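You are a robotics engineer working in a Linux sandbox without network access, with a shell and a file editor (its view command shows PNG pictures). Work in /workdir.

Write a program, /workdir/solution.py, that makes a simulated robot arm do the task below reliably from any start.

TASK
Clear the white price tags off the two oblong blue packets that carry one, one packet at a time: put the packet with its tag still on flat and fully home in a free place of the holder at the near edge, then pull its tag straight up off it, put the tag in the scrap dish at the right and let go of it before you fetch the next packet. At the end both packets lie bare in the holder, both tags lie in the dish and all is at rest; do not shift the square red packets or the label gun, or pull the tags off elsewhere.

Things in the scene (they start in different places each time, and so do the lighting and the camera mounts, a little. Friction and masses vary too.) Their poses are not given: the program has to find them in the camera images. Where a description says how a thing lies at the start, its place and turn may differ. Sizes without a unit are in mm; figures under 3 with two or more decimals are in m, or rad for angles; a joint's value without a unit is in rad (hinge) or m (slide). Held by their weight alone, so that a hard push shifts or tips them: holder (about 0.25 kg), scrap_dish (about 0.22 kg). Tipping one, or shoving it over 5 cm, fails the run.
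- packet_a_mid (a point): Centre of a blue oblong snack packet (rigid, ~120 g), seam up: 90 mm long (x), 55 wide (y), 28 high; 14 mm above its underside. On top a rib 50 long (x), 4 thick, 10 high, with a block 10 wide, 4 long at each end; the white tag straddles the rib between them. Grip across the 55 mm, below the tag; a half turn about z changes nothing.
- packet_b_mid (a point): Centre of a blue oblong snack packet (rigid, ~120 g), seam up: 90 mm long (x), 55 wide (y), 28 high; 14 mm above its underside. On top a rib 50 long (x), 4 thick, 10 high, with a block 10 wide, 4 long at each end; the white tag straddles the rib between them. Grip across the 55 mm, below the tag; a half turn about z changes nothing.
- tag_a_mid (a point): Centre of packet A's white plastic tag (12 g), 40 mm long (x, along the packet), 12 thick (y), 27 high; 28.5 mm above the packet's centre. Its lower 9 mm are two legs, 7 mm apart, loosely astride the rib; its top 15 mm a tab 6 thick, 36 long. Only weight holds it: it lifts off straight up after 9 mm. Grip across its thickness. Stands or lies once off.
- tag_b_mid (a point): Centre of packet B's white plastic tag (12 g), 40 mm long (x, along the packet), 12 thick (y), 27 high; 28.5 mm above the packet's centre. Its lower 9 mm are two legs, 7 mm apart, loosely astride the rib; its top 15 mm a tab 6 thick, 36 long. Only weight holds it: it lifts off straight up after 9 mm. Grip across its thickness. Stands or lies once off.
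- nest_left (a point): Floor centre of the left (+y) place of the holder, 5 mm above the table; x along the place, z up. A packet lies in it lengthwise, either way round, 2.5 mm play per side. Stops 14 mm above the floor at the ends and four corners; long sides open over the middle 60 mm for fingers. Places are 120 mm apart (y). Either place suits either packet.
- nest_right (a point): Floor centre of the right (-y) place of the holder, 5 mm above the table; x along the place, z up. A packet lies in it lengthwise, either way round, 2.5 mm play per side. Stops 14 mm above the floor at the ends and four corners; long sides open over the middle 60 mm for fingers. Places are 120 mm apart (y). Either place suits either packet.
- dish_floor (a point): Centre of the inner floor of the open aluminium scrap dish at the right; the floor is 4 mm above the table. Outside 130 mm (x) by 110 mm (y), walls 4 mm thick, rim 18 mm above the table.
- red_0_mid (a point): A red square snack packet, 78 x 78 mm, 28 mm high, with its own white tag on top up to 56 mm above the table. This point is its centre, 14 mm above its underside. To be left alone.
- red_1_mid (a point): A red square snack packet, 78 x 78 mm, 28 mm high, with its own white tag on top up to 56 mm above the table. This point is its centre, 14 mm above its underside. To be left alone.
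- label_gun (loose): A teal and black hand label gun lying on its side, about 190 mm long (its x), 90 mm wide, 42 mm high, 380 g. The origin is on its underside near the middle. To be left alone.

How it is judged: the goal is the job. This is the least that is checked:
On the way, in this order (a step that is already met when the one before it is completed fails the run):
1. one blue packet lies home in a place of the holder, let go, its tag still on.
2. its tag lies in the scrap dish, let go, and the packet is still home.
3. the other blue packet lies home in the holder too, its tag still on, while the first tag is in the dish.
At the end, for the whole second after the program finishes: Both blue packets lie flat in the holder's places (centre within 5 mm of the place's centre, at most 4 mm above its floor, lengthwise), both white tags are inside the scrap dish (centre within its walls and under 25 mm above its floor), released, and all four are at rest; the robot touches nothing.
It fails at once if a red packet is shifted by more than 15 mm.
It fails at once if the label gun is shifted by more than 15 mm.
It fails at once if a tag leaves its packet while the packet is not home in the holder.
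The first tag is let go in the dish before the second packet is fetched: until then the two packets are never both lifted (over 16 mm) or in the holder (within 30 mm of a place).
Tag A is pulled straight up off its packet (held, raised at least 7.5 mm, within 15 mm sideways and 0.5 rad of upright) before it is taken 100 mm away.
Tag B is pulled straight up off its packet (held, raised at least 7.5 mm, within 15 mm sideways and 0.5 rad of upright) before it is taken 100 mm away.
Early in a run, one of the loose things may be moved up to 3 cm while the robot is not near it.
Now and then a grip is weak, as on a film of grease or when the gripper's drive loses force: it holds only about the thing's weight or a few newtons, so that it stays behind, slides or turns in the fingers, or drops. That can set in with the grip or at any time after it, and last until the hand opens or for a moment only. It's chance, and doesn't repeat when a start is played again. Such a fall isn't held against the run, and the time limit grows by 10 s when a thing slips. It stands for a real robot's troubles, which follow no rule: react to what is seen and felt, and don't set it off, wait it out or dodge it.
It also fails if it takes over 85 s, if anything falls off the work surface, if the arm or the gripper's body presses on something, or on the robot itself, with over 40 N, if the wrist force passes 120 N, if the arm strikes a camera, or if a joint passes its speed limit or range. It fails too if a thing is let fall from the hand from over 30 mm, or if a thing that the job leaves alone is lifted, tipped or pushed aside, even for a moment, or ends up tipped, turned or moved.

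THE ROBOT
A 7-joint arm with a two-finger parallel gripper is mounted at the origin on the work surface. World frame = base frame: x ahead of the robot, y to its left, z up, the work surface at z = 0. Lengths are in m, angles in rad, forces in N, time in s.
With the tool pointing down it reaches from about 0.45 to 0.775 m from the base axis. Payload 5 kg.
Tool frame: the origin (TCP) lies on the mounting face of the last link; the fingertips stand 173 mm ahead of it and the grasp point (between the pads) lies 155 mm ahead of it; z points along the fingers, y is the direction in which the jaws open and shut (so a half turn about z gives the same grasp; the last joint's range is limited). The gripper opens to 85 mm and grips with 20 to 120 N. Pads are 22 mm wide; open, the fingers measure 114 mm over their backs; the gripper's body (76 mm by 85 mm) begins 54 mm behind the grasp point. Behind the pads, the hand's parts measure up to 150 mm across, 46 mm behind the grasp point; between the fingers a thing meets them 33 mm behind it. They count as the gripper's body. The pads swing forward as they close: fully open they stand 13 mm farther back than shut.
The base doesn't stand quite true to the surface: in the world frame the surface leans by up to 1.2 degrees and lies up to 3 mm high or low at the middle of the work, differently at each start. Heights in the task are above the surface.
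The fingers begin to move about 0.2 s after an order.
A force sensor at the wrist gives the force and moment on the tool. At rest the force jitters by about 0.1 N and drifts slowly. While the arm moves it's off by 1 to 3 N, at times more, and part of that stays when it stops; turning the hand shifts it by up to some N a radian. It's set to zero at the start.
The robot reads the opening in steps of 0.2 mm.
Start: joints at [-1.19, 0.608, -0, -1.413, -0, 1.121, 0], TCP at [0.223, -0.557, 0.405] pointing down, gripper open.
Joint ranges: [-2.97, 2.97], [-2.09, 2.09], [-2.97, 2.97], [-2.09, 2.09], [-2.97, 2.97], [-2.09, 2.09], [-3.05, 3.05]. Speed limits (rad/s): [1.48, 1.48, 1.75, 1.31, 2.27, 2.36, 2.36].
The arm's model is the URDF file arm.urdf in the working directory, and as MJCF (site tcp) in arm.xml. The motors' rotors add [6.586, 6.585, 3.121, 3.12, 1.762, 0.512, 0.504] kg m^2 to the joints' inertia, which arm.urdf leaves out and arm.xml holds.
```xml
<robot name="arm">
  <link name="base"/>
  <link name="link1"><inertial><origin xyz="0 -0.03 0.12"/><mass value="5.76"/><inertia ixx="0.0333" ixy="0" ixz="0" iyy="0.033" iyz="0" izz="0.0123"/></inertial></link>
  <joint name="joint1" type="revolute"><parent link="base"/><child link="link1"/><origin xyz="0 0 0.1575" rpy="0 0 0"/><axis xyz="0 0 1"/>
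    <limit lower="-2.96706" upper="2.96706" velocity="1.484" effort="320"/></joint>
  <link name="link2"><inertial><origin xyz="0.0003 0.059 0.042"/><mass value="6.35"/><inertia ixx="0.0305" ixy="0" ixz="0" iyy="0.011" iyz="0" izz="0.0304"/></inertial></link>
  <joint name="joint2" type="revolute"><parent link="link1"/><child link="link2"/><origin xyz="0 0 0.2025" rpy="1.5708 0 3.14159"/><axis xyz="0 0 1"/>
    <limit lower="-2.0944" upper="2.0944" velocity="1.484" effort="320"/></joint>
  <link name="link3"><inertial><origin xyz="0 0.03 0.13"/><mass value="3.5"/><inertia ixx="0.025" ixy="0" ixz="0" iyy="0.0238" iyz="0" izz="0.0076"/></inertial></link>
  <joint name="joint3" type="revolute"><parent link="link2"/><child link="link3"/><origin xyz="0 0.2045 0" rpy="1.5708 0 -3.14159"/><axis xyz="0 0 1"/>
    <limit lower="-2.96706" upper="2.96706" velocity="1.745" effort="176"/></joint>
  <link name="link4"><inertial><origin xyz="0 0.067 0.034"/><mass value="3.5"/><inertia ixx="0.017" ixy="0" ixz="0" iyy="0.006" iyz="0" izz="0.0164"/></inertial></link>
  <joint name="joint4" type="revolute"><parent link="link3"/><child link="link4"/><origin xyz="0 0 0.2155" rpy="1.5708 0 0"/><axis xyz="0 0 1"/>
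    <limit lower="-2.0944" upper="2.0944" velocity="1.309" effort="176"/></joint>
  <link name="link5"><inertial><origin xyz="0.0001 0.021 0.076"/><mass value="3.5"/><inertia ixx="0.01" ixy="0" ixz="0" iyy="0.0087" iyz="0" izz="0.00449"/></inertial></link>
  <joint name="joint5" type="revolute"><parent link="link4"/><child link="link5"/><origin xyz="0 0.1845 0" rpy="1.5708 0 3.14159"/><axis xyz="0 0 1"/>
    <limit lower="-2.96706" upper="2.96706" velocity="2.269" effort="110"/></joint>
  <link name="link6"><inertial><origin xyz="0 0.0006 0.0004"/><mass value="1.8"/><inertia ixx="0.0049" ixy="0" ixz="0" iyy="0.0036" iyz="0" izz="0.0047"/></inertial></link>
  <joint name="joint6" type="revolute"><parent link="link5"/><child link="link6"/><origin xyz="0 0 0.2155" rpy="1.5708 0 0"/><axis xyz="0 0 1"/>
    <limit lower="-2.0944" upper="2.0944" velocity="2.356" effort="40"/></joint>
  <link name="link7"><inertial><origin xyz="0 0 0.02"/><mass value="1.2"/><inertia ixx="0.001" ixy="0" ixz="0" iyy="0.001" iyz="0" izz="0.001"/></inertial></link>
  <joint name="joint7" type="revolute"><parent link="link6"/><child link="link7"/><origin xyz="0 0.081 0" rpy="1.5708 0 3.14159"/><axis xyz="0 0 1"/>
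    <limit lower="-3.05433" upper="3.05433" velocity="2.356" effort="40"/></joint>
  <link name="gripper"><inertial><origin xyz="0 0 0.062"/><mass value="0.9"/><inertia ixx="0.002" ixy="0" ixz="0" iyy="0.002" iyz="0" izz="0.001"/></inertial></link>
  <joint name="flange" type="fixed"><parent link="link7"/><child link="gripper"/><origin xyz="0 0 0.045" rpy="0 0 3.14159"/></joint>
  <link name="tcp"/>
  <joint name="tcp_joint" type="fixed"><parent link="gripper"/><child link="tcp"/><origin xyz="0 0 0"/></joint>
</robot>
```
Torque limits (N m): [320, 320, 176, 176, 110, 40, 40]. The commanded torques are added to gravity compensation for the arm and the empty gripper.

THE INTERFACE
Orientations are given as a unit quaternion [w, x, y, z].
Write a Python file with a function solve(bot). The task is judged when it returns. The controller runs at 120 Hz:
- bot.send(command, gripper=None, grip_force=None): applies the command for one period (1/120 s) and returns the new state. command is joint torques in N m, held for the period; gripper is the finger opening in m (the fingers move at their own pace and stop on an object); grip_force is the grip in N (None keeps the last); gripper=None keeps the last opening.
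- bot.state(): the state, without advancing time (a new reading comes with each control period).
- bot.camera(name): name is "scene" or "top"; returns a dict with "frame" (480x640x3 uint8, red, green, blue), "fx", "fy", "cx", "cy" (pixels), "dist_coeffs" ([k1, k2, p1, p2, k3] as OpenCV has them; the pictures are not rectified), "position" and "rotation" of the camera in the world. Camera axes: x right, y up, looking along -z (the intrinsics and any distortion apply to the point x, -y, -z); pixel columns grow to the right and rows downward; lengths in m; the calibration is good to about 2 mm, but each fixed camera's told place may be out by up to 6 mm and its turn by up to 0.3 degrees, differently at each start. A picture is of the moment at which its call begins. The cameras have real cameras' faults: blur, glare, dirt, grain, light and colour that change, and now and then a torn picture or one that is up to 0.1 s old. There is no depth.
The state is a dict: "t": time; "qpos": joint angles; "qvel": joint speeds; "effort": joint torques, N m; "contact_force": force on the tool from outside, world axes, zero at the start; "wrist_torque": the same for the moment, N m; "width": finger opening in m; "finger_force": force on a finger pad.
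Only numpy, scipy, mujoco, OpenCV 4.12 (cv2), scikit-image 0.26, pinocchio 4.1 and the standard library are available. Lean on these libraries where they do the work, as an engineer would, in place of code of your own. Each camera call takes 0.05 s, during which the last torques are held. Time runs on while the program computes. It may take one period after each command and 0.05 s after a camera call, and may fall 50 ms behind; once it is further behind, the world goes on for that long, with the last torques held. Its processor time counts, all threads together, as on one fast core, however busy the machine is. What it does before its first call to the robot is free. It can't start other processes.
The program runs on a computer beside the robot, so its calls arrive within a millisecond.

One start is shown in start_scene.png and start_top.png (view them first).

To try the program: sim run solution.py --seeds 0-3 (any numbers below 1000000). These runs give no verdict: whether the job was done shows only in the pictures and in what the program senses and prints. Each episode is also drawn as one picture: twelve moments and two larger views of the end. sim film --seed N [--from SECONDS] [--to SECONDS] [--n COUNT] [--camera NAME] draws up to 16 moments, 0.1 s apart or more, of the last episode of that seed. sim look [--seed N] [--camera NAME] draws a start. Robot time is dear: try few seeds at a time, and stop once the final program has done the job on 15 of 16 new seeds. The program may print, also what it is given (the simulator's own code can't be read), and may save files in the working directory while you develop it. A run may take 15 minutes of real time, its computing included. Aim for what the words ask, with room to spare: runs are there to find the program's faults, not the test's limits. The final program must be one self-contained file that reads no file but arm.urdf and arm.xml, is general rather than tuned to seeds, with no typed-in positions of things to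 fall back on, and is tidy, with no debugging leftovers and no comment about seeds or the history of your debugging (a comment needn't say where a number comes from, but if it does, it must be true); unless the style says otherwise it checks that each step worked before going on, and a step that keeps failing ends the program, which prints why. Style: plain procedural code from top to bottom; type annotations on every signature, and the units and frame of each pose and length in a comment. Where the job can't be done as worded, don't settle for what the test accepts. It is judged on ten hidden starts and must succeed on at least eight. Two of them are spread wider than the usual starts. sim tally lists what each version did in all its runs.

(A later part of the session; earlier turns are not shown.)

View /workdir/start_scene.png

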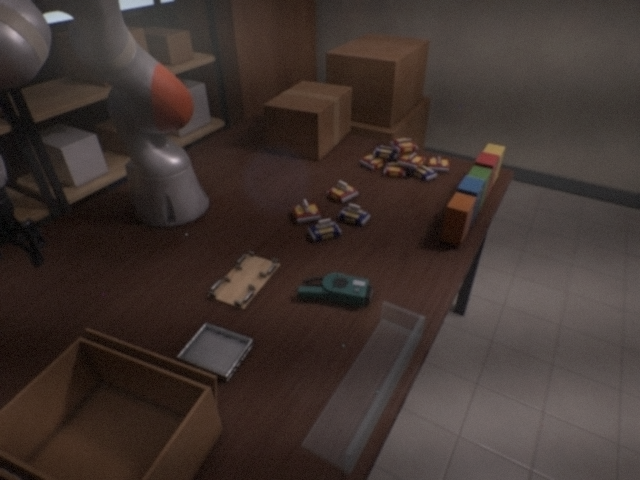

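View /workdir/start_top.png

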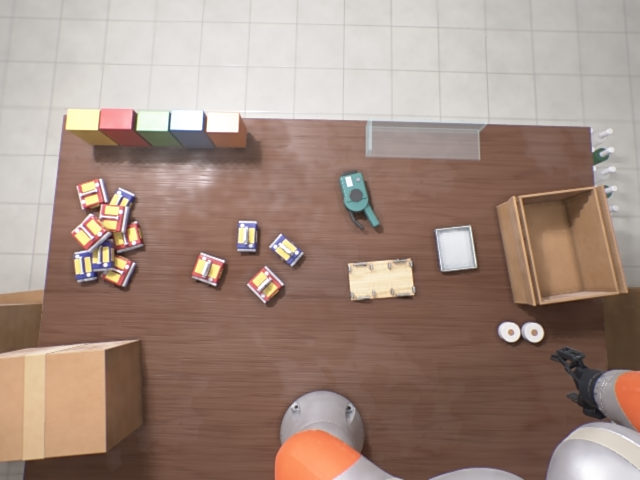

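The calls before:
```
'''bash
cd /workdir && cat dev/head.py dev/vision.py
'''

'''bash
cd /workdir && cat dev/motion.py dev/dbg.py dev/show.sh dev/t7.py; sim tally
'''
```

```text
"""Take the price tags off the two blue packets.

1. Show the fingers to the top camera to correct its pose; touch the table to learn its lean.
2. For each packet: find it, seat it in the holder, lift its tag off, lay the tag in the dish.

Units are m, rad, N and s unless a comment says otherwise. "World" is the robot's base frame.
A "spot" is (x m, y m, yaw rad) in the world frame, of a thing lying on the table.
A "plane" (a m, b, c) is the table's surface, z = a + b x + c y in the world frame.
A "height" is measured up from that surface.
"""
from __future__ import annotations

from dataclasses import dataclass, field, replace
from functools import partial
from typing import Any, Callable, Iterable, Iterator, Sequence

import cv2
import mujoco
import numpy as np
import pinocchio as pin
from scipy.optimize import approx_fprime, least_squares
from scipy.spatial.transform import Rotation

Array = np.ndarray
Shape = list[tuple[Array, str]]     # faces, painted in order: 4 corners (m, own frame), paint name
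Fit = tuple[Array, float]           # a spot, and the share of the picture's contrast that it explains
Area = tuple[float, float, float, float]    # x from, x to, y from, y to (m, world)

# The robot.
DT = 1 / 120                                                        # s
JOINT_RANGE = np.array([2.97, 2.09, 2.97, 2.09, 2.97, 2.09, 3.05]) - 0.025      # rad, with a margin
JOINT_SPEED = np.array([1.48, 1.48, 1.75, 1.31, 2.27, 2.36, 2.36])  # rad/s
JOINT_TORQUE = np.array([320.0, 320, 176, 176, 110, 40, 40])        # N m
KP, KD, KI, KI_LIMIT = 900.0, 50.0, 5000.0, 3.0     # 1/s^2, 1/s, 1/s^3, rad/s^2
GRASP_POINT = 0.155                 # m along tool z from the TCP
WRIST_BACK = 0.281                  # m from the grasp point back to the wrist's centre
WRIST_NEAREST = 0.428               # m from the base axis: any nearer and the elbow meets its limit
UP = np.array([0.0, 0.0, 1.0])      # world

# The things (m).
PACKET_WIDTH = 0.055
TAG_TOP = 0.056                     # above the packet's underside
NEST_FLOOR = 0.005                  # height
NEST_SIDE = 0.060                   # from the holder's centre to a place's, along the holder's y
DISH_FLOOR = 0.004                  # height
GUN_HEIGHT = 0.042
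PAINT = {"table": (125, 90, 82), "blue": (65, 65, 150), "red": (195, 60, 60),       # RGB
         "yellow": (235, 210, 100), "white": (240, 240, 245), "tag": (240, 240, 245),
         "crimp": (225, 225, 230), "wood": (240, 220, 175), "stop": (190, 185, 180),
         "shoulder": (80, 70, 130), "floor": (215, 215, 222), "rim": (225, 225, 230)}

WORK_AREA = (0.24, 0.87, -0.62, 0.64)       # where things are looked for (m, world)
PACKET_AREA = (0.24, 0.87, -0.30, 0.64)     # the part of it that is searched for packets (m, world)
MAP_STEP = 0.003                    # m per pixel of the table map
FAIR_FIT, CLEAR_FIT, GOOD_FIT = 0.62, 0.80, 0.86    # fit qualities: usable, beyond doubt, not worth bettering
BLUENESS = np.array([[-0.5], [-0.5], [1.0]], np.float32)    # in this blend holder and table look alike
FIXTURE_YAWS = np.linspace(-0.7, 0.7, 11)    # rad, tried when searching
PACKET_YAWS = np.arange(18) * np.pi / 18     # rad, tried when searching

# Where the fingers are shown to the camera: grasp point x, y (m, world), lean of the hand (rad).
SHOW_POSES = ((0.55, -0.22, 1.10), (0.66, 0.05, 0.90), (0.47, 0.33, 0.75))
SHOW_OPENING = 0.050                # m
# The table is touched at the free places nearest to these (x, y in m, world), and in the dish.
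TOUCH_WISHES = ((0.42, 0.30), (0.70, 0.00))

# Heights of the grasp point (m).
TRAVEL = 0.098                      # over the table: a carried packet clears every tag
PACKET_HOLD = 0.027                 # over the packet's underside: the tag stays clear of the palm
TAG_HOLD = 0.062                    # over the packet's underside: the pads take the tag's tab
ATTEMPTS = 4                        # per step


class StepFailed(Exception):
    """A step did not work, and trying it again did not help."""


@dataclass
class Arm:
    """The robot, its model and the controller's memory."""
    bot: Any
    model: mujoco.MjModel
    data: mujoco.MjData
    state: dict[str, Any]
    q: Array                                                        # rad, joint set point
    speed: Array = field(default_factory=lambda: np.zeros(7))       # rad/s, of the set point
    integral: Array = field(default_factory=lambda: np.zeros(7))    # rad/s^2
    torque: Array = field(default_factory=lambda: np.zeros(7))      # N m, last sent
    pos: Array = field(default_factory=lambda: np.zeros(3))         # m, world: ordered grasp point
    rot: Array = field(default_factory=lambda: np.eye(3))           # ordered tool axes, world
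    held_at: Array = field(default_factory=lambda: np.zeros(3))     # m, world: where it last held a thing
    pitch: float = 0.0                                              # rad, lean of the hand about tool y
    opening: float = 0.085                                          # m, ordered
    grip: float = 40.0                                              # N, ordered


@dataclass
class View:
    """A picture and the camera that took it."""
    image: Array        # RGB, 0 to 255
    matrix: Array       # px
    distortion: Array
    pos: Array          # m, world
    rot: Array          # camera axes as OpenCV has them, world


@dataclass
class Cell:
    """What is known about the workplace."""
    correction: Array       # of the camera's told pose: shift (m) and rotation vector (rad), world
    overview: View          # the whole table, before the packet now in work was fetched
    plane: Array
    holder: Array           # spot
    dish: Array             # spot
    waiting: list[Array]    # spots of the blue packets that are not yet in the holder
    reds: list[Array]       # spots of the red packets
    filled: list[int] = field(default_factory=list)     # places in use: -1 right, +1 left


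# ---------------------------------------------------------------- geometry and shapes

def turn_z(angle: float) -> Array:
    """Rotation by angle (rad) about z."""
    return pin.exp3(angle * UP)


def surface_point(plane: Array, spot: Array, height: float = 0.0) -> Array:
    """The point (m, world) at a height (m) over the spot."""
    return np.array([spot[0], spot[1], plane @ [1.0, spot[0], spot[1]] + height])


def surface_axes(plane: Array, yaw: float) -> Array:
    """Axes (world) of a thing lying flat on the table, turned by yaw (rad)."""
    return pin.exp3(np.array([plane[2], -plane[1], 0.0])) @ turn_z(yaw)


def beside(spot: Array, along: float, across: float) -> Array:
    """The spot moved along its own x and y (m)."""
    return spot + turn_z(spot[2]) @ [along, across, 0.0]


def patch(x: float, y: float, length: float, width: float, z: float, paint: str) -> Shape:
    """A level rectangle about (x, y, z); all in mm, in the thing's own frame."""
    corners = [(x + i * length / 2, y + j * width / 2, z)
               for i, j in ((-1, -1), (1, -1), (1, 1), (-1, 1))]
    return [(np.array(corners) / 1000, paint)]


def block(x: float, y: float, length: float, width: float, low: float, high: float,
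          paint: str, side_paint: str) -> Shape:
    """The four sides and the top of a box about (x, y); all in mm, in the thing's own frame."""
    foot = patch(x, y, length, width, low, paint)[0][0]
    top = patch(x, y, length, width, high, paint)[0][0]
    sides = [(np.array([foot[i - 1], foot[i], top[i], top[i - 1]]), f"{side_paint} {i}")
             for i in range(4)]
    return sides + [(top, paint)]


def packet_shape(length: float, width: float, colour: str, tagged: bool = True) -> Shape:
    """A printed packet (mm); the origin is under its centre."""
    *flanks, top = block(0, 0, length - 11, width, 0, 25, "shoulder", "flank")
    shape = flanks + [(face, "label") for face, _ in block(0, 0, 36, width, 10, 22, "", "")[1:4:2]]
    for end in (-1, 1):
        shape += block(end * (length / 2 - 2.7), 0, 5.4, width, 13, 18, "crimp", "crimp")
    shape += [top] + patch(0, 0, length - 17, width - 3, 28, colour)
    shape += patch(0, 0, 47, width - 5.4, 28, "yellow")
    for end in (-1, 1):
        shape += patch(end * length / 3, end * 14, 10.3, 10.3, 28, "white")
    shape += block(0, 0, 52, 8.5, 28, 38, "stop", "rib")
    if tagged:
        shape += block(0, 0, 40, 12, 29, 41, "tag", "tag") + block(0, 0, 36, 6, 41, 56, "tag", "tag")
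    return shape


def holder_shape() -> Shape:
    """The holder's plate and stops; the origin is under its centre."""
    shape = block(0, 0, 110, 190, 0, 5, "wood", "edge")
    for end in (-1, 1):
        for nest in (-60, 60):
            shape += block(end * 50, nest, 5, 40, 5, 19, "stop", "stop")
            for side in (-1, 1):
                shape += block(end * 38, nest + side * 32.5, 16, 5, 5, 19, "stop", "stop")
    return shape


def dish_shape() -> Shape:
    """The scrap dish; the origin is under its centre."""
    shape = patch(0, 0, 130, 110, 4, "floor")
    for side in (-1, 1):
        shape += block(side * 63, 0, 4, 110, 0, 18, "rim", "wall")
        shape += block(0, side * 53, 130, 4, 0, 18, "rim", "wall")
    return shape


def bar(start: tuple[float, float], end: tuple[float, float], thickness: float, depth: float,
        paint: str, flat_paint: str) -> Shape:
    """A link of the hand between two (y, z) points; mm, tool axes, origin at the grasp point."""
    length = float(np.linalg.norm(np.subtract(end, start)))
    dy, dz = np.subtract(end, start) / length
    axes = np.array([[0, 0, 1], [dy, -dz, 0], [dz, dy, 0]])
    middle = np.append(0, np.add(start, end)) / 2000
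    faces = [corners for corners, _ in block(0, 0, length, thickness, -depth / 2, depth / 2, "", "")]
    faces.append(faces[-1][::-1] * [1, 1, -1])
    return [(corners @ axes.T + middle, paint if i < 4 else flat_paint) for i, corners in enumerate(faces)]


def hand_shape() -> Shape:
    """The hand, opened to SHOW_OPENING; tool axes, origin at the grasp point."""
    shape = bar((0, -130), (0, -84), 76, 50, "body", "body")
    shape += bar((0, -84), (0, -57.6), 58, 27, "link", "link")
    for side in (-1, 1):
        for y0, z0, y1, z1, thickness, depth in ((11.4, -84.7, 32.5, -30.7, 10.0, 30.4),
                                                 (60.9, -84.6, 49.7, -32.2, 9.6, 26.7),
                                                 (42.4, -37.4, 31.7, -16.0, 11.6, 16.1),
                                                 (24.6, -94.6, 59.3, -72.9, 8.7, 12.7)):
            shape += bar((side * y0, z0), (side * y1, z1), thickness, depth, "link", "link")
        shape += bar((side * 29.3, -22), (side * 29.3, 15.4), 7.3, 22, "link", "pad")
    return shape


def tip_reach(opening: float) -> float:
    """How far (m) the fingertips stand ahead of the grasp point at an opening (m)."""
    return float(np.sqrt(0.0575 ** 2 - (opening / 2 - 0.0057) ** 2) - 0.039)


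HAND = hand_shape()
WRIST = np.array([[x, y, z] for x in (-0.04, 0.04) for y in (-0.09, 0.09)      # m, same frame as HAND
                  for z in (-0.115, -0.2)])
BLUE_PACKET = packet_shape(90, 55, "blue")
BARE_PACKET = packet_shape(90, 55, "blue", tagged=False)
SHINING_PACKET = packet_shape(90, 55, "white")      # a blue one that mirrors a lamp
RED_PACKET = packet_shape(78, 78, "red")
HOLDER = holder_shape()
DISH = dish_shape()


# ---------------------------------------------------------------- vision

def mend_highlights(image: Array) -> Array:
    """Paint white the garish blotches that the camera makes of its very brightest highlights."""
    darkest, brightest = image.min(axis=2), image.max(axis=2)
    _, regions, stats, _ = cv2.connectedComponentsWithStats((darkest < 235).astype(np.uint8), connectivity=4)
    blotches = [region for region in np.unique(regions[(brightest > 245) & (darkest < 15)])
                if stats[region, cv2.CC_STAT_AREA] < 1200]      # px: islands in the white
    return np.where(np.isin(regions, blotches)[..., None], 255, image)


def project(view: View, points: Array) -> Array:
    """Pixel positions of points (m, world)."""
    local = (points.reshape(-1, 3) - view.pos) @ view.rot
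    pixels, _ = cv2.projectPoints(local, np.zeros(3), np.zeros(3), view.matrix, view.distortion)
    return pixels.reshape(*points.shape[:-1], 2)


def corners_at(shape: Shape, plane: Array, spot: Array, height: float = 0.0) -> Array:
    """Corners (m, world) of the faces of a shape lying at the spot, at a height (m)."""
    own = np.array([corners for corners, _ in shape])
    return own @ surface_axes(plane, spot[2]).T + surface_point(plane, spot, height)


def area_about(spot: Array, reach: float) -> Area:
    """The square that extends reach (m) from the spot."""
    return spot[0] - reach, spot[0] + reach, spot[1] - reach, spot[1] + reach


def table_map(view: View, plane: Array, area: Area, height: float) -> Array:
    """The area redrawn at a height (m): columns run along world x, rows along world y."""
    origin = surface_point(plane, np.array([area[0], area[2]]), height)
    to_ray = view.rot.T @ np.column_stack([MAP_STEP * np.array([1, 0, plane[1]]),
                                           MAP_STEP * np.array([0, 1, plane[2]]), origin - view.pos])
    size = round((area[1] - area[0]) / MAP_STEP), round((area[3] - area[2]) / MAP_STEP)
    maps = cv2.initUndistortRectifyMap(view.matrix, view.distortion, np.eye(3),
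                                       np.linalg.inv(to_ray), size, cv2.CV_32FC1)
    picture = cv2.remap(view.image, *maps, cv2.INTER_LINEAR, borderMode=cv2.BORDER_REPLICATE)
    return cv2.GaussianBlur(picture, (0, 0), 0.8)


def map_points(area: Area, picture: Array) -> Array:
    """x and y (m, world) of every pixel of a table map."""
    rows, columns = np.indices(picture.shape[:2])
    return np.dstack([area[0] + MAP_STEP * columns, area[2] + MAP_STEP * rows])


def distance_to(points: Array, spot: Array, length: float, width: float) -> Array:
    """Distance (m) of points (x, y in m, world) from a rectangle (m) lying at the spot; 0 inside."""
    local = (points - spot[:2]) @ turn_z(spot[2])[:2, :2]
    return np.linalg.norm(np.maximum(np.abs(local) - [length / 2, width / 2], 0), axis=-1)


def template(shape: Shape, yaw: float) -> Array:
    """The shape seen from straight above, turned by yaw (rad), at the table map's scale."""
    flat = [((corners @ turn_z(yaw).T)[:, :2] / MAP_STEP, paint)
            for corners, paint in shape if paint in PAINT]
    half = np.ceil(np.max([np.abs(corners).max(axis=0) for corners, _ in flat], axis=0)).astype(int) + 3
    picture = np.full((4 * (2 * half[1] + 1), 4 * (2 * half[0] + 1), 3), PAINT["table"], np.uint8)
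    for corners, paint in flat:
        cv2.fillConvexPoly(picture, np.round(4 * (corners + half) + 1.5).astype(np.int32), PAINT[paint])
    picture = cv2.resize(picture, None, fx=0.25, fy=0.25, interpolation=cv2.INTER_AREA)
    return cv2.GaussianBlur(picture.astype(np.float32), (0, 0), 1.0)


def search(view: View, plane: Array, area: Area, shape: Shape, yaws: Array, count: int = 1,
           avoid: Sequence[Array] = (), mix: Array = np.eye(3, dtype=np.float32)) -> list[Array]:
    """Rough spots at which the shape best matches the picture, best first, away from those to avoid.

    The columns of mix are the blends of red, green and blue that are compared.
    """
    height = next(corners[0, 2] for corners, paint in shape if paint in PAINT)
    picture = table_map(view, plane, area, height)
    picture = (picture - cv2.blur(picture, (81, 81))) @ mix     # evens out glare
    points = map_points(area, picture)
    scores = np.full((len(yaws), *picture.shape[:2]), -1.0, np.float32)
    for score, yaw in zip(scores, yaws):
        pattern = template(shape, yaw) @ mix
        rows, columns = pattern.shape[0] // 2, pattern.shape[1] // 2
        score[rows:-rows, columns:-columns] = cv2.matchTemplate(picture, pattern, cv2.TM_CCOEFF_NORMED)
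    best, spots = scores.max(axis=0), []
    for _ in range(count):
        for spot in [*avoid, *spots]:
            best[np.linalg.norm(points - spot[:2], axis=-1) < 0.05] = -1.0
        column, row = cv2.minMaxLoc(best)[3]
        spots.append(np.append(points[row, column], yaws[scores[:, row, column].argmax()]))
    return spots


def coverage(faces: Array, paints: Array, size: Array) -> Array:
    """Share of each pixel that each paint covers; faces are corner pixels, paint 0 is the background."""
    fine = 6
    labels = np.zeros((size[1] * fine, size[0] * fine), np.uint8)
    first, second = faces[:, 2] - faces[:, 0], faces[:, 3] - faces[:, 1]
    facing = first[:, 0] * second[:, 1] < first[:, 1] * second[:, 0]
    for corners, paint in zip(faces[facing], paints[facing]):
        fixed = np.round(16 * ((corners + 0.5) * fine - 0.5)).astype(np.int32)
        cv2.fillConvexPoly(labels, fixed, int(paint), shift=4)
    shares = [cv2.resize(cv2.compare(labels, paint, cv2.CMP_EQ), tuple(size), interpolation=cv2.INTER_AREA)
              for paint in range(paints.max() + 1)]
    return cv2.GaussianBlur(np.dstack(shares).astype(np.float32) / 255, (0, 0), 1.0)


def fit_picture(view: View, shape: Shape, pixels_of: Callable[[Array], Array], unknowns: int,
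                hidden: Sequence[Array] = (), backdrop: Array | None = None) -> tuple[Array, float]:
    """Shift a drawing of the shape until it fits the picture, whatever colours the light gives it.

    pixels_of(shift) gives the faces' corner pixels; one unit of shift is about one pixel.
    Pixels within the hidden clouds (m, world) are left out. backdrop is the picture without the
    thing, if there is one. Returns the shift and the share of the contrast that is explained.
    """
    paints = np.unique([paint for _, paint in shape], return_inverse=True)[1] + 1
    start = pixels_of(np.zeros(unknowns))
    low = np.maximum(np.floor(start.min(axis=(0, 1))).astype(int) - 8, 0)
    high = np.minimum(np.ceil(start.max(axis=(0, 1))).astype(int) + 9, view.image.shape[1::-1])
    window = np.s_[low[1]:high[1], low[0]:high[0]]
    outline = (coverage(start - low, paints, high - low)[..., 0] < 0.5).astype(np.uint8)
    used = cv2.dilate(outline, cv2.getStructuringElement(cv2.MORPH_ELLIPSE, (11, 11)))
    for cloud in hidden:
        hull = cv2.convexHull(np.round(project(view, cloud).reshape(-1, 2) - low).astype(np.int32))
        cv2.fillConvexPoly(used, hull, 0)
    rows, columns = np.nonzero(used)
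    seen = cv2.GaussianBlur(view.image[window], (0, 0), 0.8)[rows, columns].astype(float)
    slopes = np.column_stack([rows - rows.mean(), columns - columns.mean()]) / 30
    behind = np.zeros((len(rows), 0))
    if backdrop is not None:
        behind = cv2.GaussianBlur(backdrop[window], (0, 0), 0.8)[rows, columns] / 100

    def misfit(shift: Array) -> Array:
        shares = coverage(pixels_of(shift) - low, paints, high - low)[rows, columns]
        basis = np.hstack([shares, slopes, shares[:, :1] * slopes, shares[:, :1] * behind])
        colours = np.linalg.solve(basis.T @ basis + 0.01 * np.eye(basis.shape[1]), basis.T @ seen)
        return (basis @ colours - seen).ravel()

    def slope(shift: Array) -> Array:
        return (approx_fprime(shift, misfit, 0.3) + approx_fprime(shift, misfit, -0.3)) / 2

    trend = np.column_stack([np.ones(len(rows)), slopes])
    contrast = np.std(seen - trend @ np.linalg.lstsq(trend, seen, rcond=None)[0]) + 1e-3
    result = least_squares(misfit, np.zeros(unknowns), slope, loss="soft_l1", f_scale=0.3 * contrast,
                           xtol=0.03, ftol=2e-3, max_nfev=8)
    return result.x, float(1 - np.mean(result.fun ** 2) / contrast ** 2)


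def refine(view: View, plane: Array, shape: Shape, spot: Array, height: float = 0.0,
           hidden: Sequence[Array] = (), backdrop: Array | None = None) -> Fit:
    """The exact spot of a thing lying near the given one at a height (m), and the fit's quality."""
    unit = np.array([0.003, 0.003, 0.05])       # m, m, rad
    for _ in range(3):
        shift, quality = fit_picture(
            view, shape, lambda s: project(view, corners_at(shape, plane, spot + s * unit, height)),
            3, hidden, backdrop)
        spot = spot + shift * unit
        if np.abs(shift).max() < 0.5:
            break
    return spot, quality


def shows_blue_print(view: View, plane: Array, spot: Array) -> bool:
    """Whether what lies at the spot has a blue packet's colours: some yellow, some bluer, no red."""
    area = area_about(spot, 0.06)
    picture = table_map(view, plane, area, 0.028)
    red, green, blue = picture[distance_to(map_points(area, picture), spot, 0.080, 0.050) == 0].T
    yellow_to_blue = np.ptp(np.percentile(green - blue, [5, 95]))
    return bool(yellow_to_blue > 30 and np.percentile(red - green, 90) < 0.45 * yellow_to_blue)


def refine_packet(view: View, plane: Array, spot: Array, height: float = 0.0,
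                  backdrop: Array | None = None) -> Fit:
    """Like refine, for a blue packet; the quality is 0 if the colours are those of something else."""
    spot, quality = refine(view, plane, BLUE_PACKET, spot, height, backdrop=backdrop)
    return spot, quality if shows_blue_print(view, plane, spot) else 0.0


def packet_guesses(view: View, plane: Array, area: Area, count: int,
                   avoid: Sequence[Array]) -> Iterator[Array]:
    """Rough spots for count blue packets in the area, the likeliest first."""
    plain = search(view, plane, area, BLUE_PACKET, PACKET_YAWS, count, avoid)
    yield from plain
    yield from search(view, plane, area, BLUE_PACKET, PACKET_YAWS, count, avoid, BLUENESS)
    yield from search(view, plane, area, SHINING_PACKET, PACKET_YAWS, 2 * count - 1, avoid)
    for spot in plain:
        yield from (beside(spot, along, 0.0) for along in (-0.01, 0.01))


def fixture_guesses(view: View, plane: Array, shape: Shape, last: Array) -> Iterator[Array]:
    """Rough spots for the holder or the dish, which may have been moved a little from its last spot."""
    yield last
    yield from search(view, plane, area_about(last, 0.16), shape, last[2] + np.linspace(-0.3, 0.3, 7))


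def gun_pixels(picture: Array) -> Array:
    """Mask of the label gun in a table map: what is teal, and what is black close to that."""
    smooth = cv2.blur(picture, (3, 3))
    teal = smooth[..., 1] - smooth[..., 0] > 10
    near = cv2.distanceTransform((~teal).astype(np.uint8), cv2.DIST_L2, 5) * MAP_STEP < 0.06
    return teal | (near & (picture[..., 0] < 0.65 * np.median(picture[..., 0])))


def corrected(view: View, correction: Array) -> View:
    """The view with its camera shifted (m) and turned (rad) in the world frame."""
    return replace(view, pos=view.pos + correction[:3], rot=pin.exp3(correction[3:]) @ view.rot)
```

```text
# ---------------------------------------------------------------- arm motion

def load_arm(bot: Any) -> Arm:
    """Load the model and take the present joint angles as the first set point."""
    model = mujoco.MjModel.from_xml_path("arm.xml")
    model.opt.gravity[:] = 0        # the robot adds gravity compensation itself
    model.opt.disableflags |= mujoco.mjtDisableBit.mjDSBL_CONSTRAINT
    state = bot.state()
    arm = Arm(bot, model, mujoco.MjData(model), state, np.array(state["qpos"]))
    arm.pos, arm.rot, _ = kinematics(arm, arm.q)
    return arm


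def kinematics(arm: Arm, q: Array) -> tuple[Array, Array, Array]:
    """Grasp point (m, world), tool axes (world) and 6x7 Jacobian at joint angles q (rad)."""
    model, data = arm.model, arm.data
    data.qpos[:] = q
    mujoco.mj_kinematics(model, data)
    mujoco.mj_comPos(model, data)
    rot = data.site_xmat[0].reshape(3, 3).copy()
    pos = data.site_xpos[0] + GRASP_POINT * rot[:, 2]
    jac = np.zeros((6, 7))
    mujoco.mj_jac(model, data, jac[:3], jac[3:], pos, model.site_bodyid[0])
    return pos, rot, jac


def measured_pose(arm: Arm) -> tuple[Array, Array]:
    """Grasp point (m, world) and tool axes (world) from the joint encoders."""
    return kinematics(arm, arm.state["qpos"])[:2]


def ik_step(arm: Arm, q: Array, pos: Array, rot: Array) -> Array:
    """One damped Newton step (rad) towards the pose (m, world), keeping the elbow up."""
    now, axes, jac = kinematics(arm, q)
    error = np.concatenate([pos - now, pin.log3(rot @ axes.T)])
    inverse = jac.T @ np.linalg.inv(jac @ jac.T + 1e-5 * np.eye(6))
    posture = np.array([0, 0, -min(4 * np.linalg.norm(error), 0.5) * q[2], 0, 0, 0, 0])
    step = inverse @ (error - jac @ posture) + posture
    return np.clip(q + step, -JOINT_RANGE, JOINT_RANGE) - q


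def tick(arm: Arm, pos: Array, rot: Array) -> None:
    """Track the grasp point pos (m, world) and tool axes rot (world) for one period."""
    step = ik_step(arm, arm.q, pos, rot)
    speed = step / DT / max(1.0, np.max(np.abs(step) / DT / (0.85 * JOINT_SPEED)))
    accel = np.clip((speed - arm.speed) / DT, -12.0, 12.0)
    error = arm.q - arm.state["qpos"]
    arm.integral = np.clip(arm.integral + KI * DT * error, -KI_LIMIT, KI_LIMIT)
    arm.data.qpos[:] = arm.state["qpos"]
    arm.data.qvel[:] = arm.speed
    arm.data.qacc[:] = accel + KP * error + KD * (arm.speed - arm.state["qvel"]) + arm.integral
    mujoco.mj_inverse(arm.model, arm.data)
    arm.q, arm.speed, arm.pos, arm.rot = arm.q + speed * DT, speed, pos, rot
    arm.torque = np.clip(arm.data.qfrc_inverse, -JOINT_TORQUE, JOINT_TORQUE)
    arm.state = arm.bot.send(arm.torque, gripper=arm.opening, grip_force=arm.grip)
    if arm.state["width"] > arm.opening + 0.003:
        arm.held_at = pos


def hold(arm: Arm, seconds: float) -> Array:
    """Stand still; return the mean force (N) and moment (N m) on the tool, world axes."""
    readings = []
    for _ in range(max(1, round(seconds / DT))):
        tick(arm, arm.pos, arm.rot)
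        readings.append(np.concatenate([arm.state["contact_force"], arm.state["wrist_torque"]]))
    return np.mean(readings, axis=0)


def rest(arm: Arm) -> None:
    """Settle, then leave the motors at their mean torque, so the arm stays put while we compute."""
    arm.state = arm.bot.state()
    for _ in range(72):
        if np.abs(arm.q - arm.state["qpos"]).max() < 4e-4 and np.abs(arm.state["qvel"]).max() < 0.008:
            break
        tick(arm, arm.pos, arm.rot)
    torques = []
    for _ in range(12):
        tick(arm, arm.pos, arm.rot)
        torques.append(arm.torque)
    arm.state = arm.bot.send(np.mean(torques, axis=0))


def move(arm: Arm, pos: Array, rot: Array, pace: float = 1.0,
         stop: Callable[[], bool] | None = None) -> bool:
    """Move the grasp point to pos (m, world) on an arc about the base; False if stop() cut it short."""
    start, start_rot = arm.pos, arm.rot
    first = np.array([np.hypot(*start[:2]), np.arctan2(start[1], start[0]), start[2]])
    last = np.array([np.hypot(*pos[:2]), np.arctan2(pos[1], pos[0]), pos[2]])
    turn = pin.log3(turn_z(first[1] - last[1]) @ rot @ start_rot.T)

    def pose_at(share: float) -> tuple[Array, Array]:
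        radius, azimuth, height = first + share * (last - first)
        return (np.array([radius * np.cos(azimuth), radius * np.sin(azimuth), height]),
                turn_z(azimuth - first[1]) @ pin.exp3(share * turn) @ start_rot)

    def progress(phase: float) -> float:
        return phase - np.sin(2 * np.pi * phase) / (2 * np.pi)

    q, at_limit = arm.q, 0.0        # s the move would take with one joint peaking at its limit
    for phase in np.linspace(0.05, 1.0, 20):
        step = ik_step(arm, q, *pose_at(progress(phase)))
        q, at_limit = q + step, max(at_limit, 20 * np.max(np.abs(step) / JOINT_SPEED))
    seconds = max(at_limit / 0.75, 1.2 * np.sqrt(np.abs(q - arm.q).max()),
                  1.7 * np.sqrt(np.linalg.norm(pos - start)), 0.1) / pace
    for phase in np.linspace(0.0, 1.0, int(seconds / DT) + 2)[1:]:
        tick(arm, *pose_at(progress(phase)))
        if stop is not None and stop():
            return False
    return True


def take_picture(arm: Arm, camera: str = "top") -> View:
    """The median of three pictures from a camera, with its pose as told."""
    hold(arm, 0.05)
    rest(arm)
    shots = [arm.bot.camera(camera) for _ in range(3)]
    told = shots[0]
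    first, second, third = (shot["frame"] for shot in shots)
    median = np.maximum(np.minimum(first, second), np.minimum(np.maximum(first, second), third))
    arm.state = arm.bot.state()
    return View(mend_highlights(median).astype(np.float32),
                np.array([[told["fx"], 0, told["cx"]], [0, told["fy"], told["cy"]], [0, 0, 1]]),
                np.array(told["dist_coeffs"]), np.array(told["position"]),
                Rotation.from_quat(told["rotation"], scalar_first=True).as_matrix() @ np.diag([1, -1, -1]))


def hand_down(plane: Array, yaw: float) -> Array:
    """Tool axes (world) square to the table, with the jaws shutting across the direction yaw (rad)."""
    return surface_axes(plane, yaw) @ np.diag([1.0, -1.0, -1.0])


def handy_yaw(spot: Array, wrist: float = 0.0) -> float:
    """The spot's yaw (rad), give or take a half turn, that leaves the last joint nearest to wrist (rad)."""
    ideal = np.arctan2(spot[1], spot[0]) - wrist
    return float(ideal + (spot[2] - ideal + np.pi / 2) % np.pi - np.pi / 2)


def lean_needed(wrist: Array) -> float:
    """How far (rad) the hand must lean outwards if its wrist would be at this point (m, world)."""
    return max(0.0, WRIST_NEAREST - float(np.hypot(*wrist[:2]))) / WRIST_BACK


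def go_over(arm: Arm, plane: Array, spot: Array, height: float, yaw: float) -> None:
    """Bring the grasp point to a height (m) on the table's normal through the spot, hand at yaw (rad)."""
    pos = surface_point(plane, spot) + height * surface_axes(plane, 0.0)[:, 2]
    rot = hand_down(plane, yaw) @ pin.exp3(np.array([0.0, -arm.pitch, 0.0]))
    sideways = np.cross(UP, pos) / np.hypot(*pos[:2])
    move(arm, pos, pin.exp3(lean_needed(pos - WRIST_BACK * rot[:, 2]) * sideways) @ rot)


def hand_height(arm: Arm, plane: Array) -> float:
    """Measured height (m) of the grasp point."""
    pos = measured_pose(arm)[0]
    return float(pos[2] - surface_point(plane, pos)[2])


def go_to_height(arm: Arm, plane: Array, height: float, pace: float = 1.0,
                 stop: Callable[[], bool] | None = None) -> bool:
    """Move square to the table until the grasp point is at a height (m)."""
    rise = surface_point(plane, arm.pos, height)[2] - arm.pos[2]
    return move(arm, arm.pos + rise * surface_axes(plane, 0.0)[:, 2], arm.rot, pace, stop)


def lower(arm: Arm, plane: Array, height: float, pace: float = 0.7) -> bool:
    """Go down to a height (m) through free air; back off and return False on a bump or a drop."""
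    free = hold(arm, 0.04)[2]
    least = arm.state["width"] - 0.004 if arm.state["finger_force"] > 5.0 else 0.0      # m, opening

    def trouble() -> bool:
        return arm.state["contact_force"][2] > free + 9.0 or arm.state["width"] < least

    if go_to_height(arm, plane, height, pace, trouble):
        return True
    go_to_height(arm, plane, hand_height(arm, plane) + 0.003)
    return False


def feel_down(arm: Arm, plane: Array, lowest: float, force: float = 5.0) -> Array | None:
    """Creep down until something pushes back with a force (N), at most to the height lowest (m).

    Returns the force (N) and moment (N m) of the contact in world axes, or None if there was none.
    """
    free = hold(arm, 0.1)
    normal, speed = surface_axes(plane, 0.0)[:, 2], 0.0     # world; m/s
    while hand_height(arm, plane) > lowest:
        speed = min(speed + 0.3 * DT, 0.025)
        tick(arm, arm.pos - speed * DT * normal, arm.rot)
        if arm.state["contact_force"][2] > free[2] + force:
            hold(arm, 0.04)
            load = hold(arm, 0.08) - free
            if load[2] > 0.4 * force:
                return load
            speed = 0.0
    return None


def set_fingers(arm: Arm, opening: float) -> float:
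    """Order an opening (m), wait until the fingers stand still, and return the opening reached (m)."""
    arm.opening = opening
    hold(arm, 0.3)
    for _ in range(30):
        before = arm.state["width"]
        hold(arm, 0.07)
        if abs(arm.state["width"] - before) < 0.0005:
            break
    return float(arm.state["width"])


# ---- development tracing
import pickle,time
np.set_printoptions(precision=4,suppress=True,linewidth=200)
LOG=[];VIEWS=[];G={};EV=[]
_tick=tick
def tick(arm,pos,rot):
    _tick(arm,pos,rot); s=arm.state; G['arm']=arm
    st=('weak' if s['finger_force']<.8*arm.grip else 'firm') if s['width']>arm.opening+.003 and len(LOG)>9 and abs(LOG[-9][4]-s['width'])<.002 and s['finger_force']>0 else 'none'
    if st!=G.get('st') and 'weak' in(st,G.get('st')): EV.append('%5.1f GRIP %s f=%.1f w=%.4f z=%.3f'%(s['t'],st,s['finger_force'],s['width'],pos[2]))
    G['st']=st
    LOG.append((s['t'],pos,s['contact_force'],s['wrist_torque'],s['width'],s['finger_force'],arm.opening,s['qpos']))
_tp=take_picture
def take_picture(arm,*a):
    v=_tp(arm,*a); VIEWS.append((arm.state['t'],arm.pos,arm.rot,dict(v.__dict__,image=v.image.astype(np.uint8)))); return v
def trace(name,fmt=lambda r,a:r):
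    f=globals()[name]
    def g(*a,**k):
        r=f(*a,**k); EV.append('%5.1f %s %s'%(G['arm'].state['t'],name,fmt(r,a))); return r
    globals()[name]=g
def _sv(r,a): G['cell']=r; return (r.holder,r.dish,r.waiting)
trace('survey',_sv); trace('calibrate_camera'); trace('measure_table'); trace('refine',lambda r,a:(len(a[2]),r[0],round(r[1],2),'d',r[0]-a[3]))
trace('feel_down',lambda r,a:(r,'h %.4f'%hand_height(a[0],a[1]),a[0].pos)); trace('set_fingers',lambda r,a:(r,round(a[0].state['finger_force'],1)))
for n in('carry_packet','push_home','pull_tag','lay_tag','feel_tag_top','find_fixtures','free_places','find_stray_tag','pick_stray_tag'):
    if n in globals(): trace(n)
_fp=fit_picture
def fit_picture(view,shape,*a,**k):
    r=_fp(view,shape,*a,**k)
    if shape is HAND: EV.append('      hand %s %.2f'%r)
    return r
_solve=solve
def solve(bot):
    try: _solve(bot)
    finally:
        key=int(VIEWS[0][3]['pos'][0]*1e7); print('key',key)
        open('/workdir/dev/log_%d.txt'%key,'w').write('\n'.join(EV).replace('array','')+'\n')
        c=G.get('cell')
        pickle.dump((LOG,VIEWS,c and dict(c.__dict__,overview=None)),open('/workdir/dev/run_%d.pkl'%key,'wb'))
grep -v -e set_fingers -e 'True$' -e free_pl -e survey -e 'refine (21' dev/log_*.txt | cut -c9-190 | sed 's/.txt//; s/feel_down.*h 0/feel h 0/' | cut -c1-110
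exec(open('dev/v3.py').read().split("if __name__")[0])
import solution as S,time; S.rest=lambda a:None; cv2.setNumThreads(1)
from multiprocessing import Pool
def mk(c,im): return View(im.astype(np.float32),np.array([[c['fx'],0,c['cx']],[0,c['fy'],c['cy']],[0,0,1]]),np.array(c['dist_coeffs']),np.array(c['position']),Rotation.from_quat(c['rotation'],scalar_first=True).as_matrix()@np.diag([1.,-1,-1]))
V=[];T=[]
for f in sorted(glob.glob('dev/cap_*.pkl')):
    d=pickle.load(open(f,'rb'))
    for n,l in(('scene',V),('top',T)):
        cs=[c for m,c in d if m==n]; l.append(mk(cs[0],np.median([c['frame'] for c in cs[:3]],0)))
R=Rotation.from_matrix([v.rot for v in V]).mean().as_matrix(); P=np.mean([v.pos for v in V],0)
V+=[replace(V[0],image=cv2.imread(f'pics/look_{i}.png')[...,::-1].astype(np.float32),pos=P,rot=R) for i in list(range(25,49))+[110,112]]
def job(k):
    v=V[k];pl=np.zeros(3);t=time.process_time();f=fit_fixtures(None,v,pl,(),()); t=time.process_time()-t
    im=(v.image*70/v.image[200:380,200:400].mean()).clip(0,255).astype(np.uint8)
    for (s,q),l,w in zip(f,(110,130),(190,110)): cv2.polylines(im,[project(v,corners_at(patch(0,0,l,w,10,''),pl,s))[0].round().astype(np.int32)],True,(0,255,0))
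    e=[(a[0]-b[0])*1e3 for a,b in zip(f,fit_fixtures(None,T[k],pl,(),()))] if k<4 else ''
    return k,round(t,1),[round(q,2) for _,q in f],e,im[190:430,120:440]
with Pool(4) as p: o=p.map(job,range(len(V)))
for x in o: print(*x[:4])
cv2.imwrite('/tmp/b.png',np.vstack([np.hstack([x[4] for x in o[i:i+6]]) for i in range(0,30,6)])[...,::-1])
versions 1-1: 4 runs
version 2, dev/e1.py: 2 runs, on seeds 0-1; peak wrist force 8 N, highest fall 0 mm, largest shift of a thing to be left alone 0 mm
version 3, dev/e2.py: 3 runs, on seeds 9-11; peak wrist force 4 N, highest fall 0 mm, largest shift of a thing to be left alone 0 mm
version 4, dev/traced.py: 1 runs, on seeds 0; peak wrist force 20 N, highest fall 2 mm, largest shift of a thing to be left alone 0 mm
version 5, dev/traced.py: 4 runs, on seeds 1-4; peak wrist force 22 N, highest fall 2 mm, largest shift of a thing to be left alone 0 mm
version 6, dev/traced.py: 8 runs, on seeds 9-13,18-20; peak wrist force 39 N, highest fall 2 mm, largest shift of a thing to be left alone 0 mm
version 7, dev/traced.py: 4 runs, on seeds 11,102,125,127; peak wrist force 17 N, highest fall 2 mm, largest shift of a thing to be left alone 0 mm
version 8, dev/injected.py: 1 runs, on seeds 21; peak wrist force 13 N, highest fall 48 mm, largest shift of a thing to be left alone 0 mm
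version 9, dev/injected.py: 1 runs, on seeds 22; peak wrist force 53 N, highest fall 42 mm, largest shift of a thing to be left alone 111 mm
version 10, dev/injected.py: 1 runs, on seeds 23; peak wrist force 21 N, highest fall 38 mm, largest shift of a thing to be left alone 0 mm
version 11, dev/injected.py: 1 runs, on seeds 24; peak wrist force 14 N, highest fall 38 mm, largest shift of a thing to be left alone 0 mm
version 12, solution.py: 8 runs, on seeds 1000-1007; peak wrist force 19 N, highest fall 2 mm, largest shift of a thing to be left alone 0 mm
version 13, dev/traced.py: 2 runs, on seeds 1001-1002; peak wrist force 38 N, highest fall 2 mm, largest shift of a thing to be left alone 0 mm
The program as it stands hasn't run.
```

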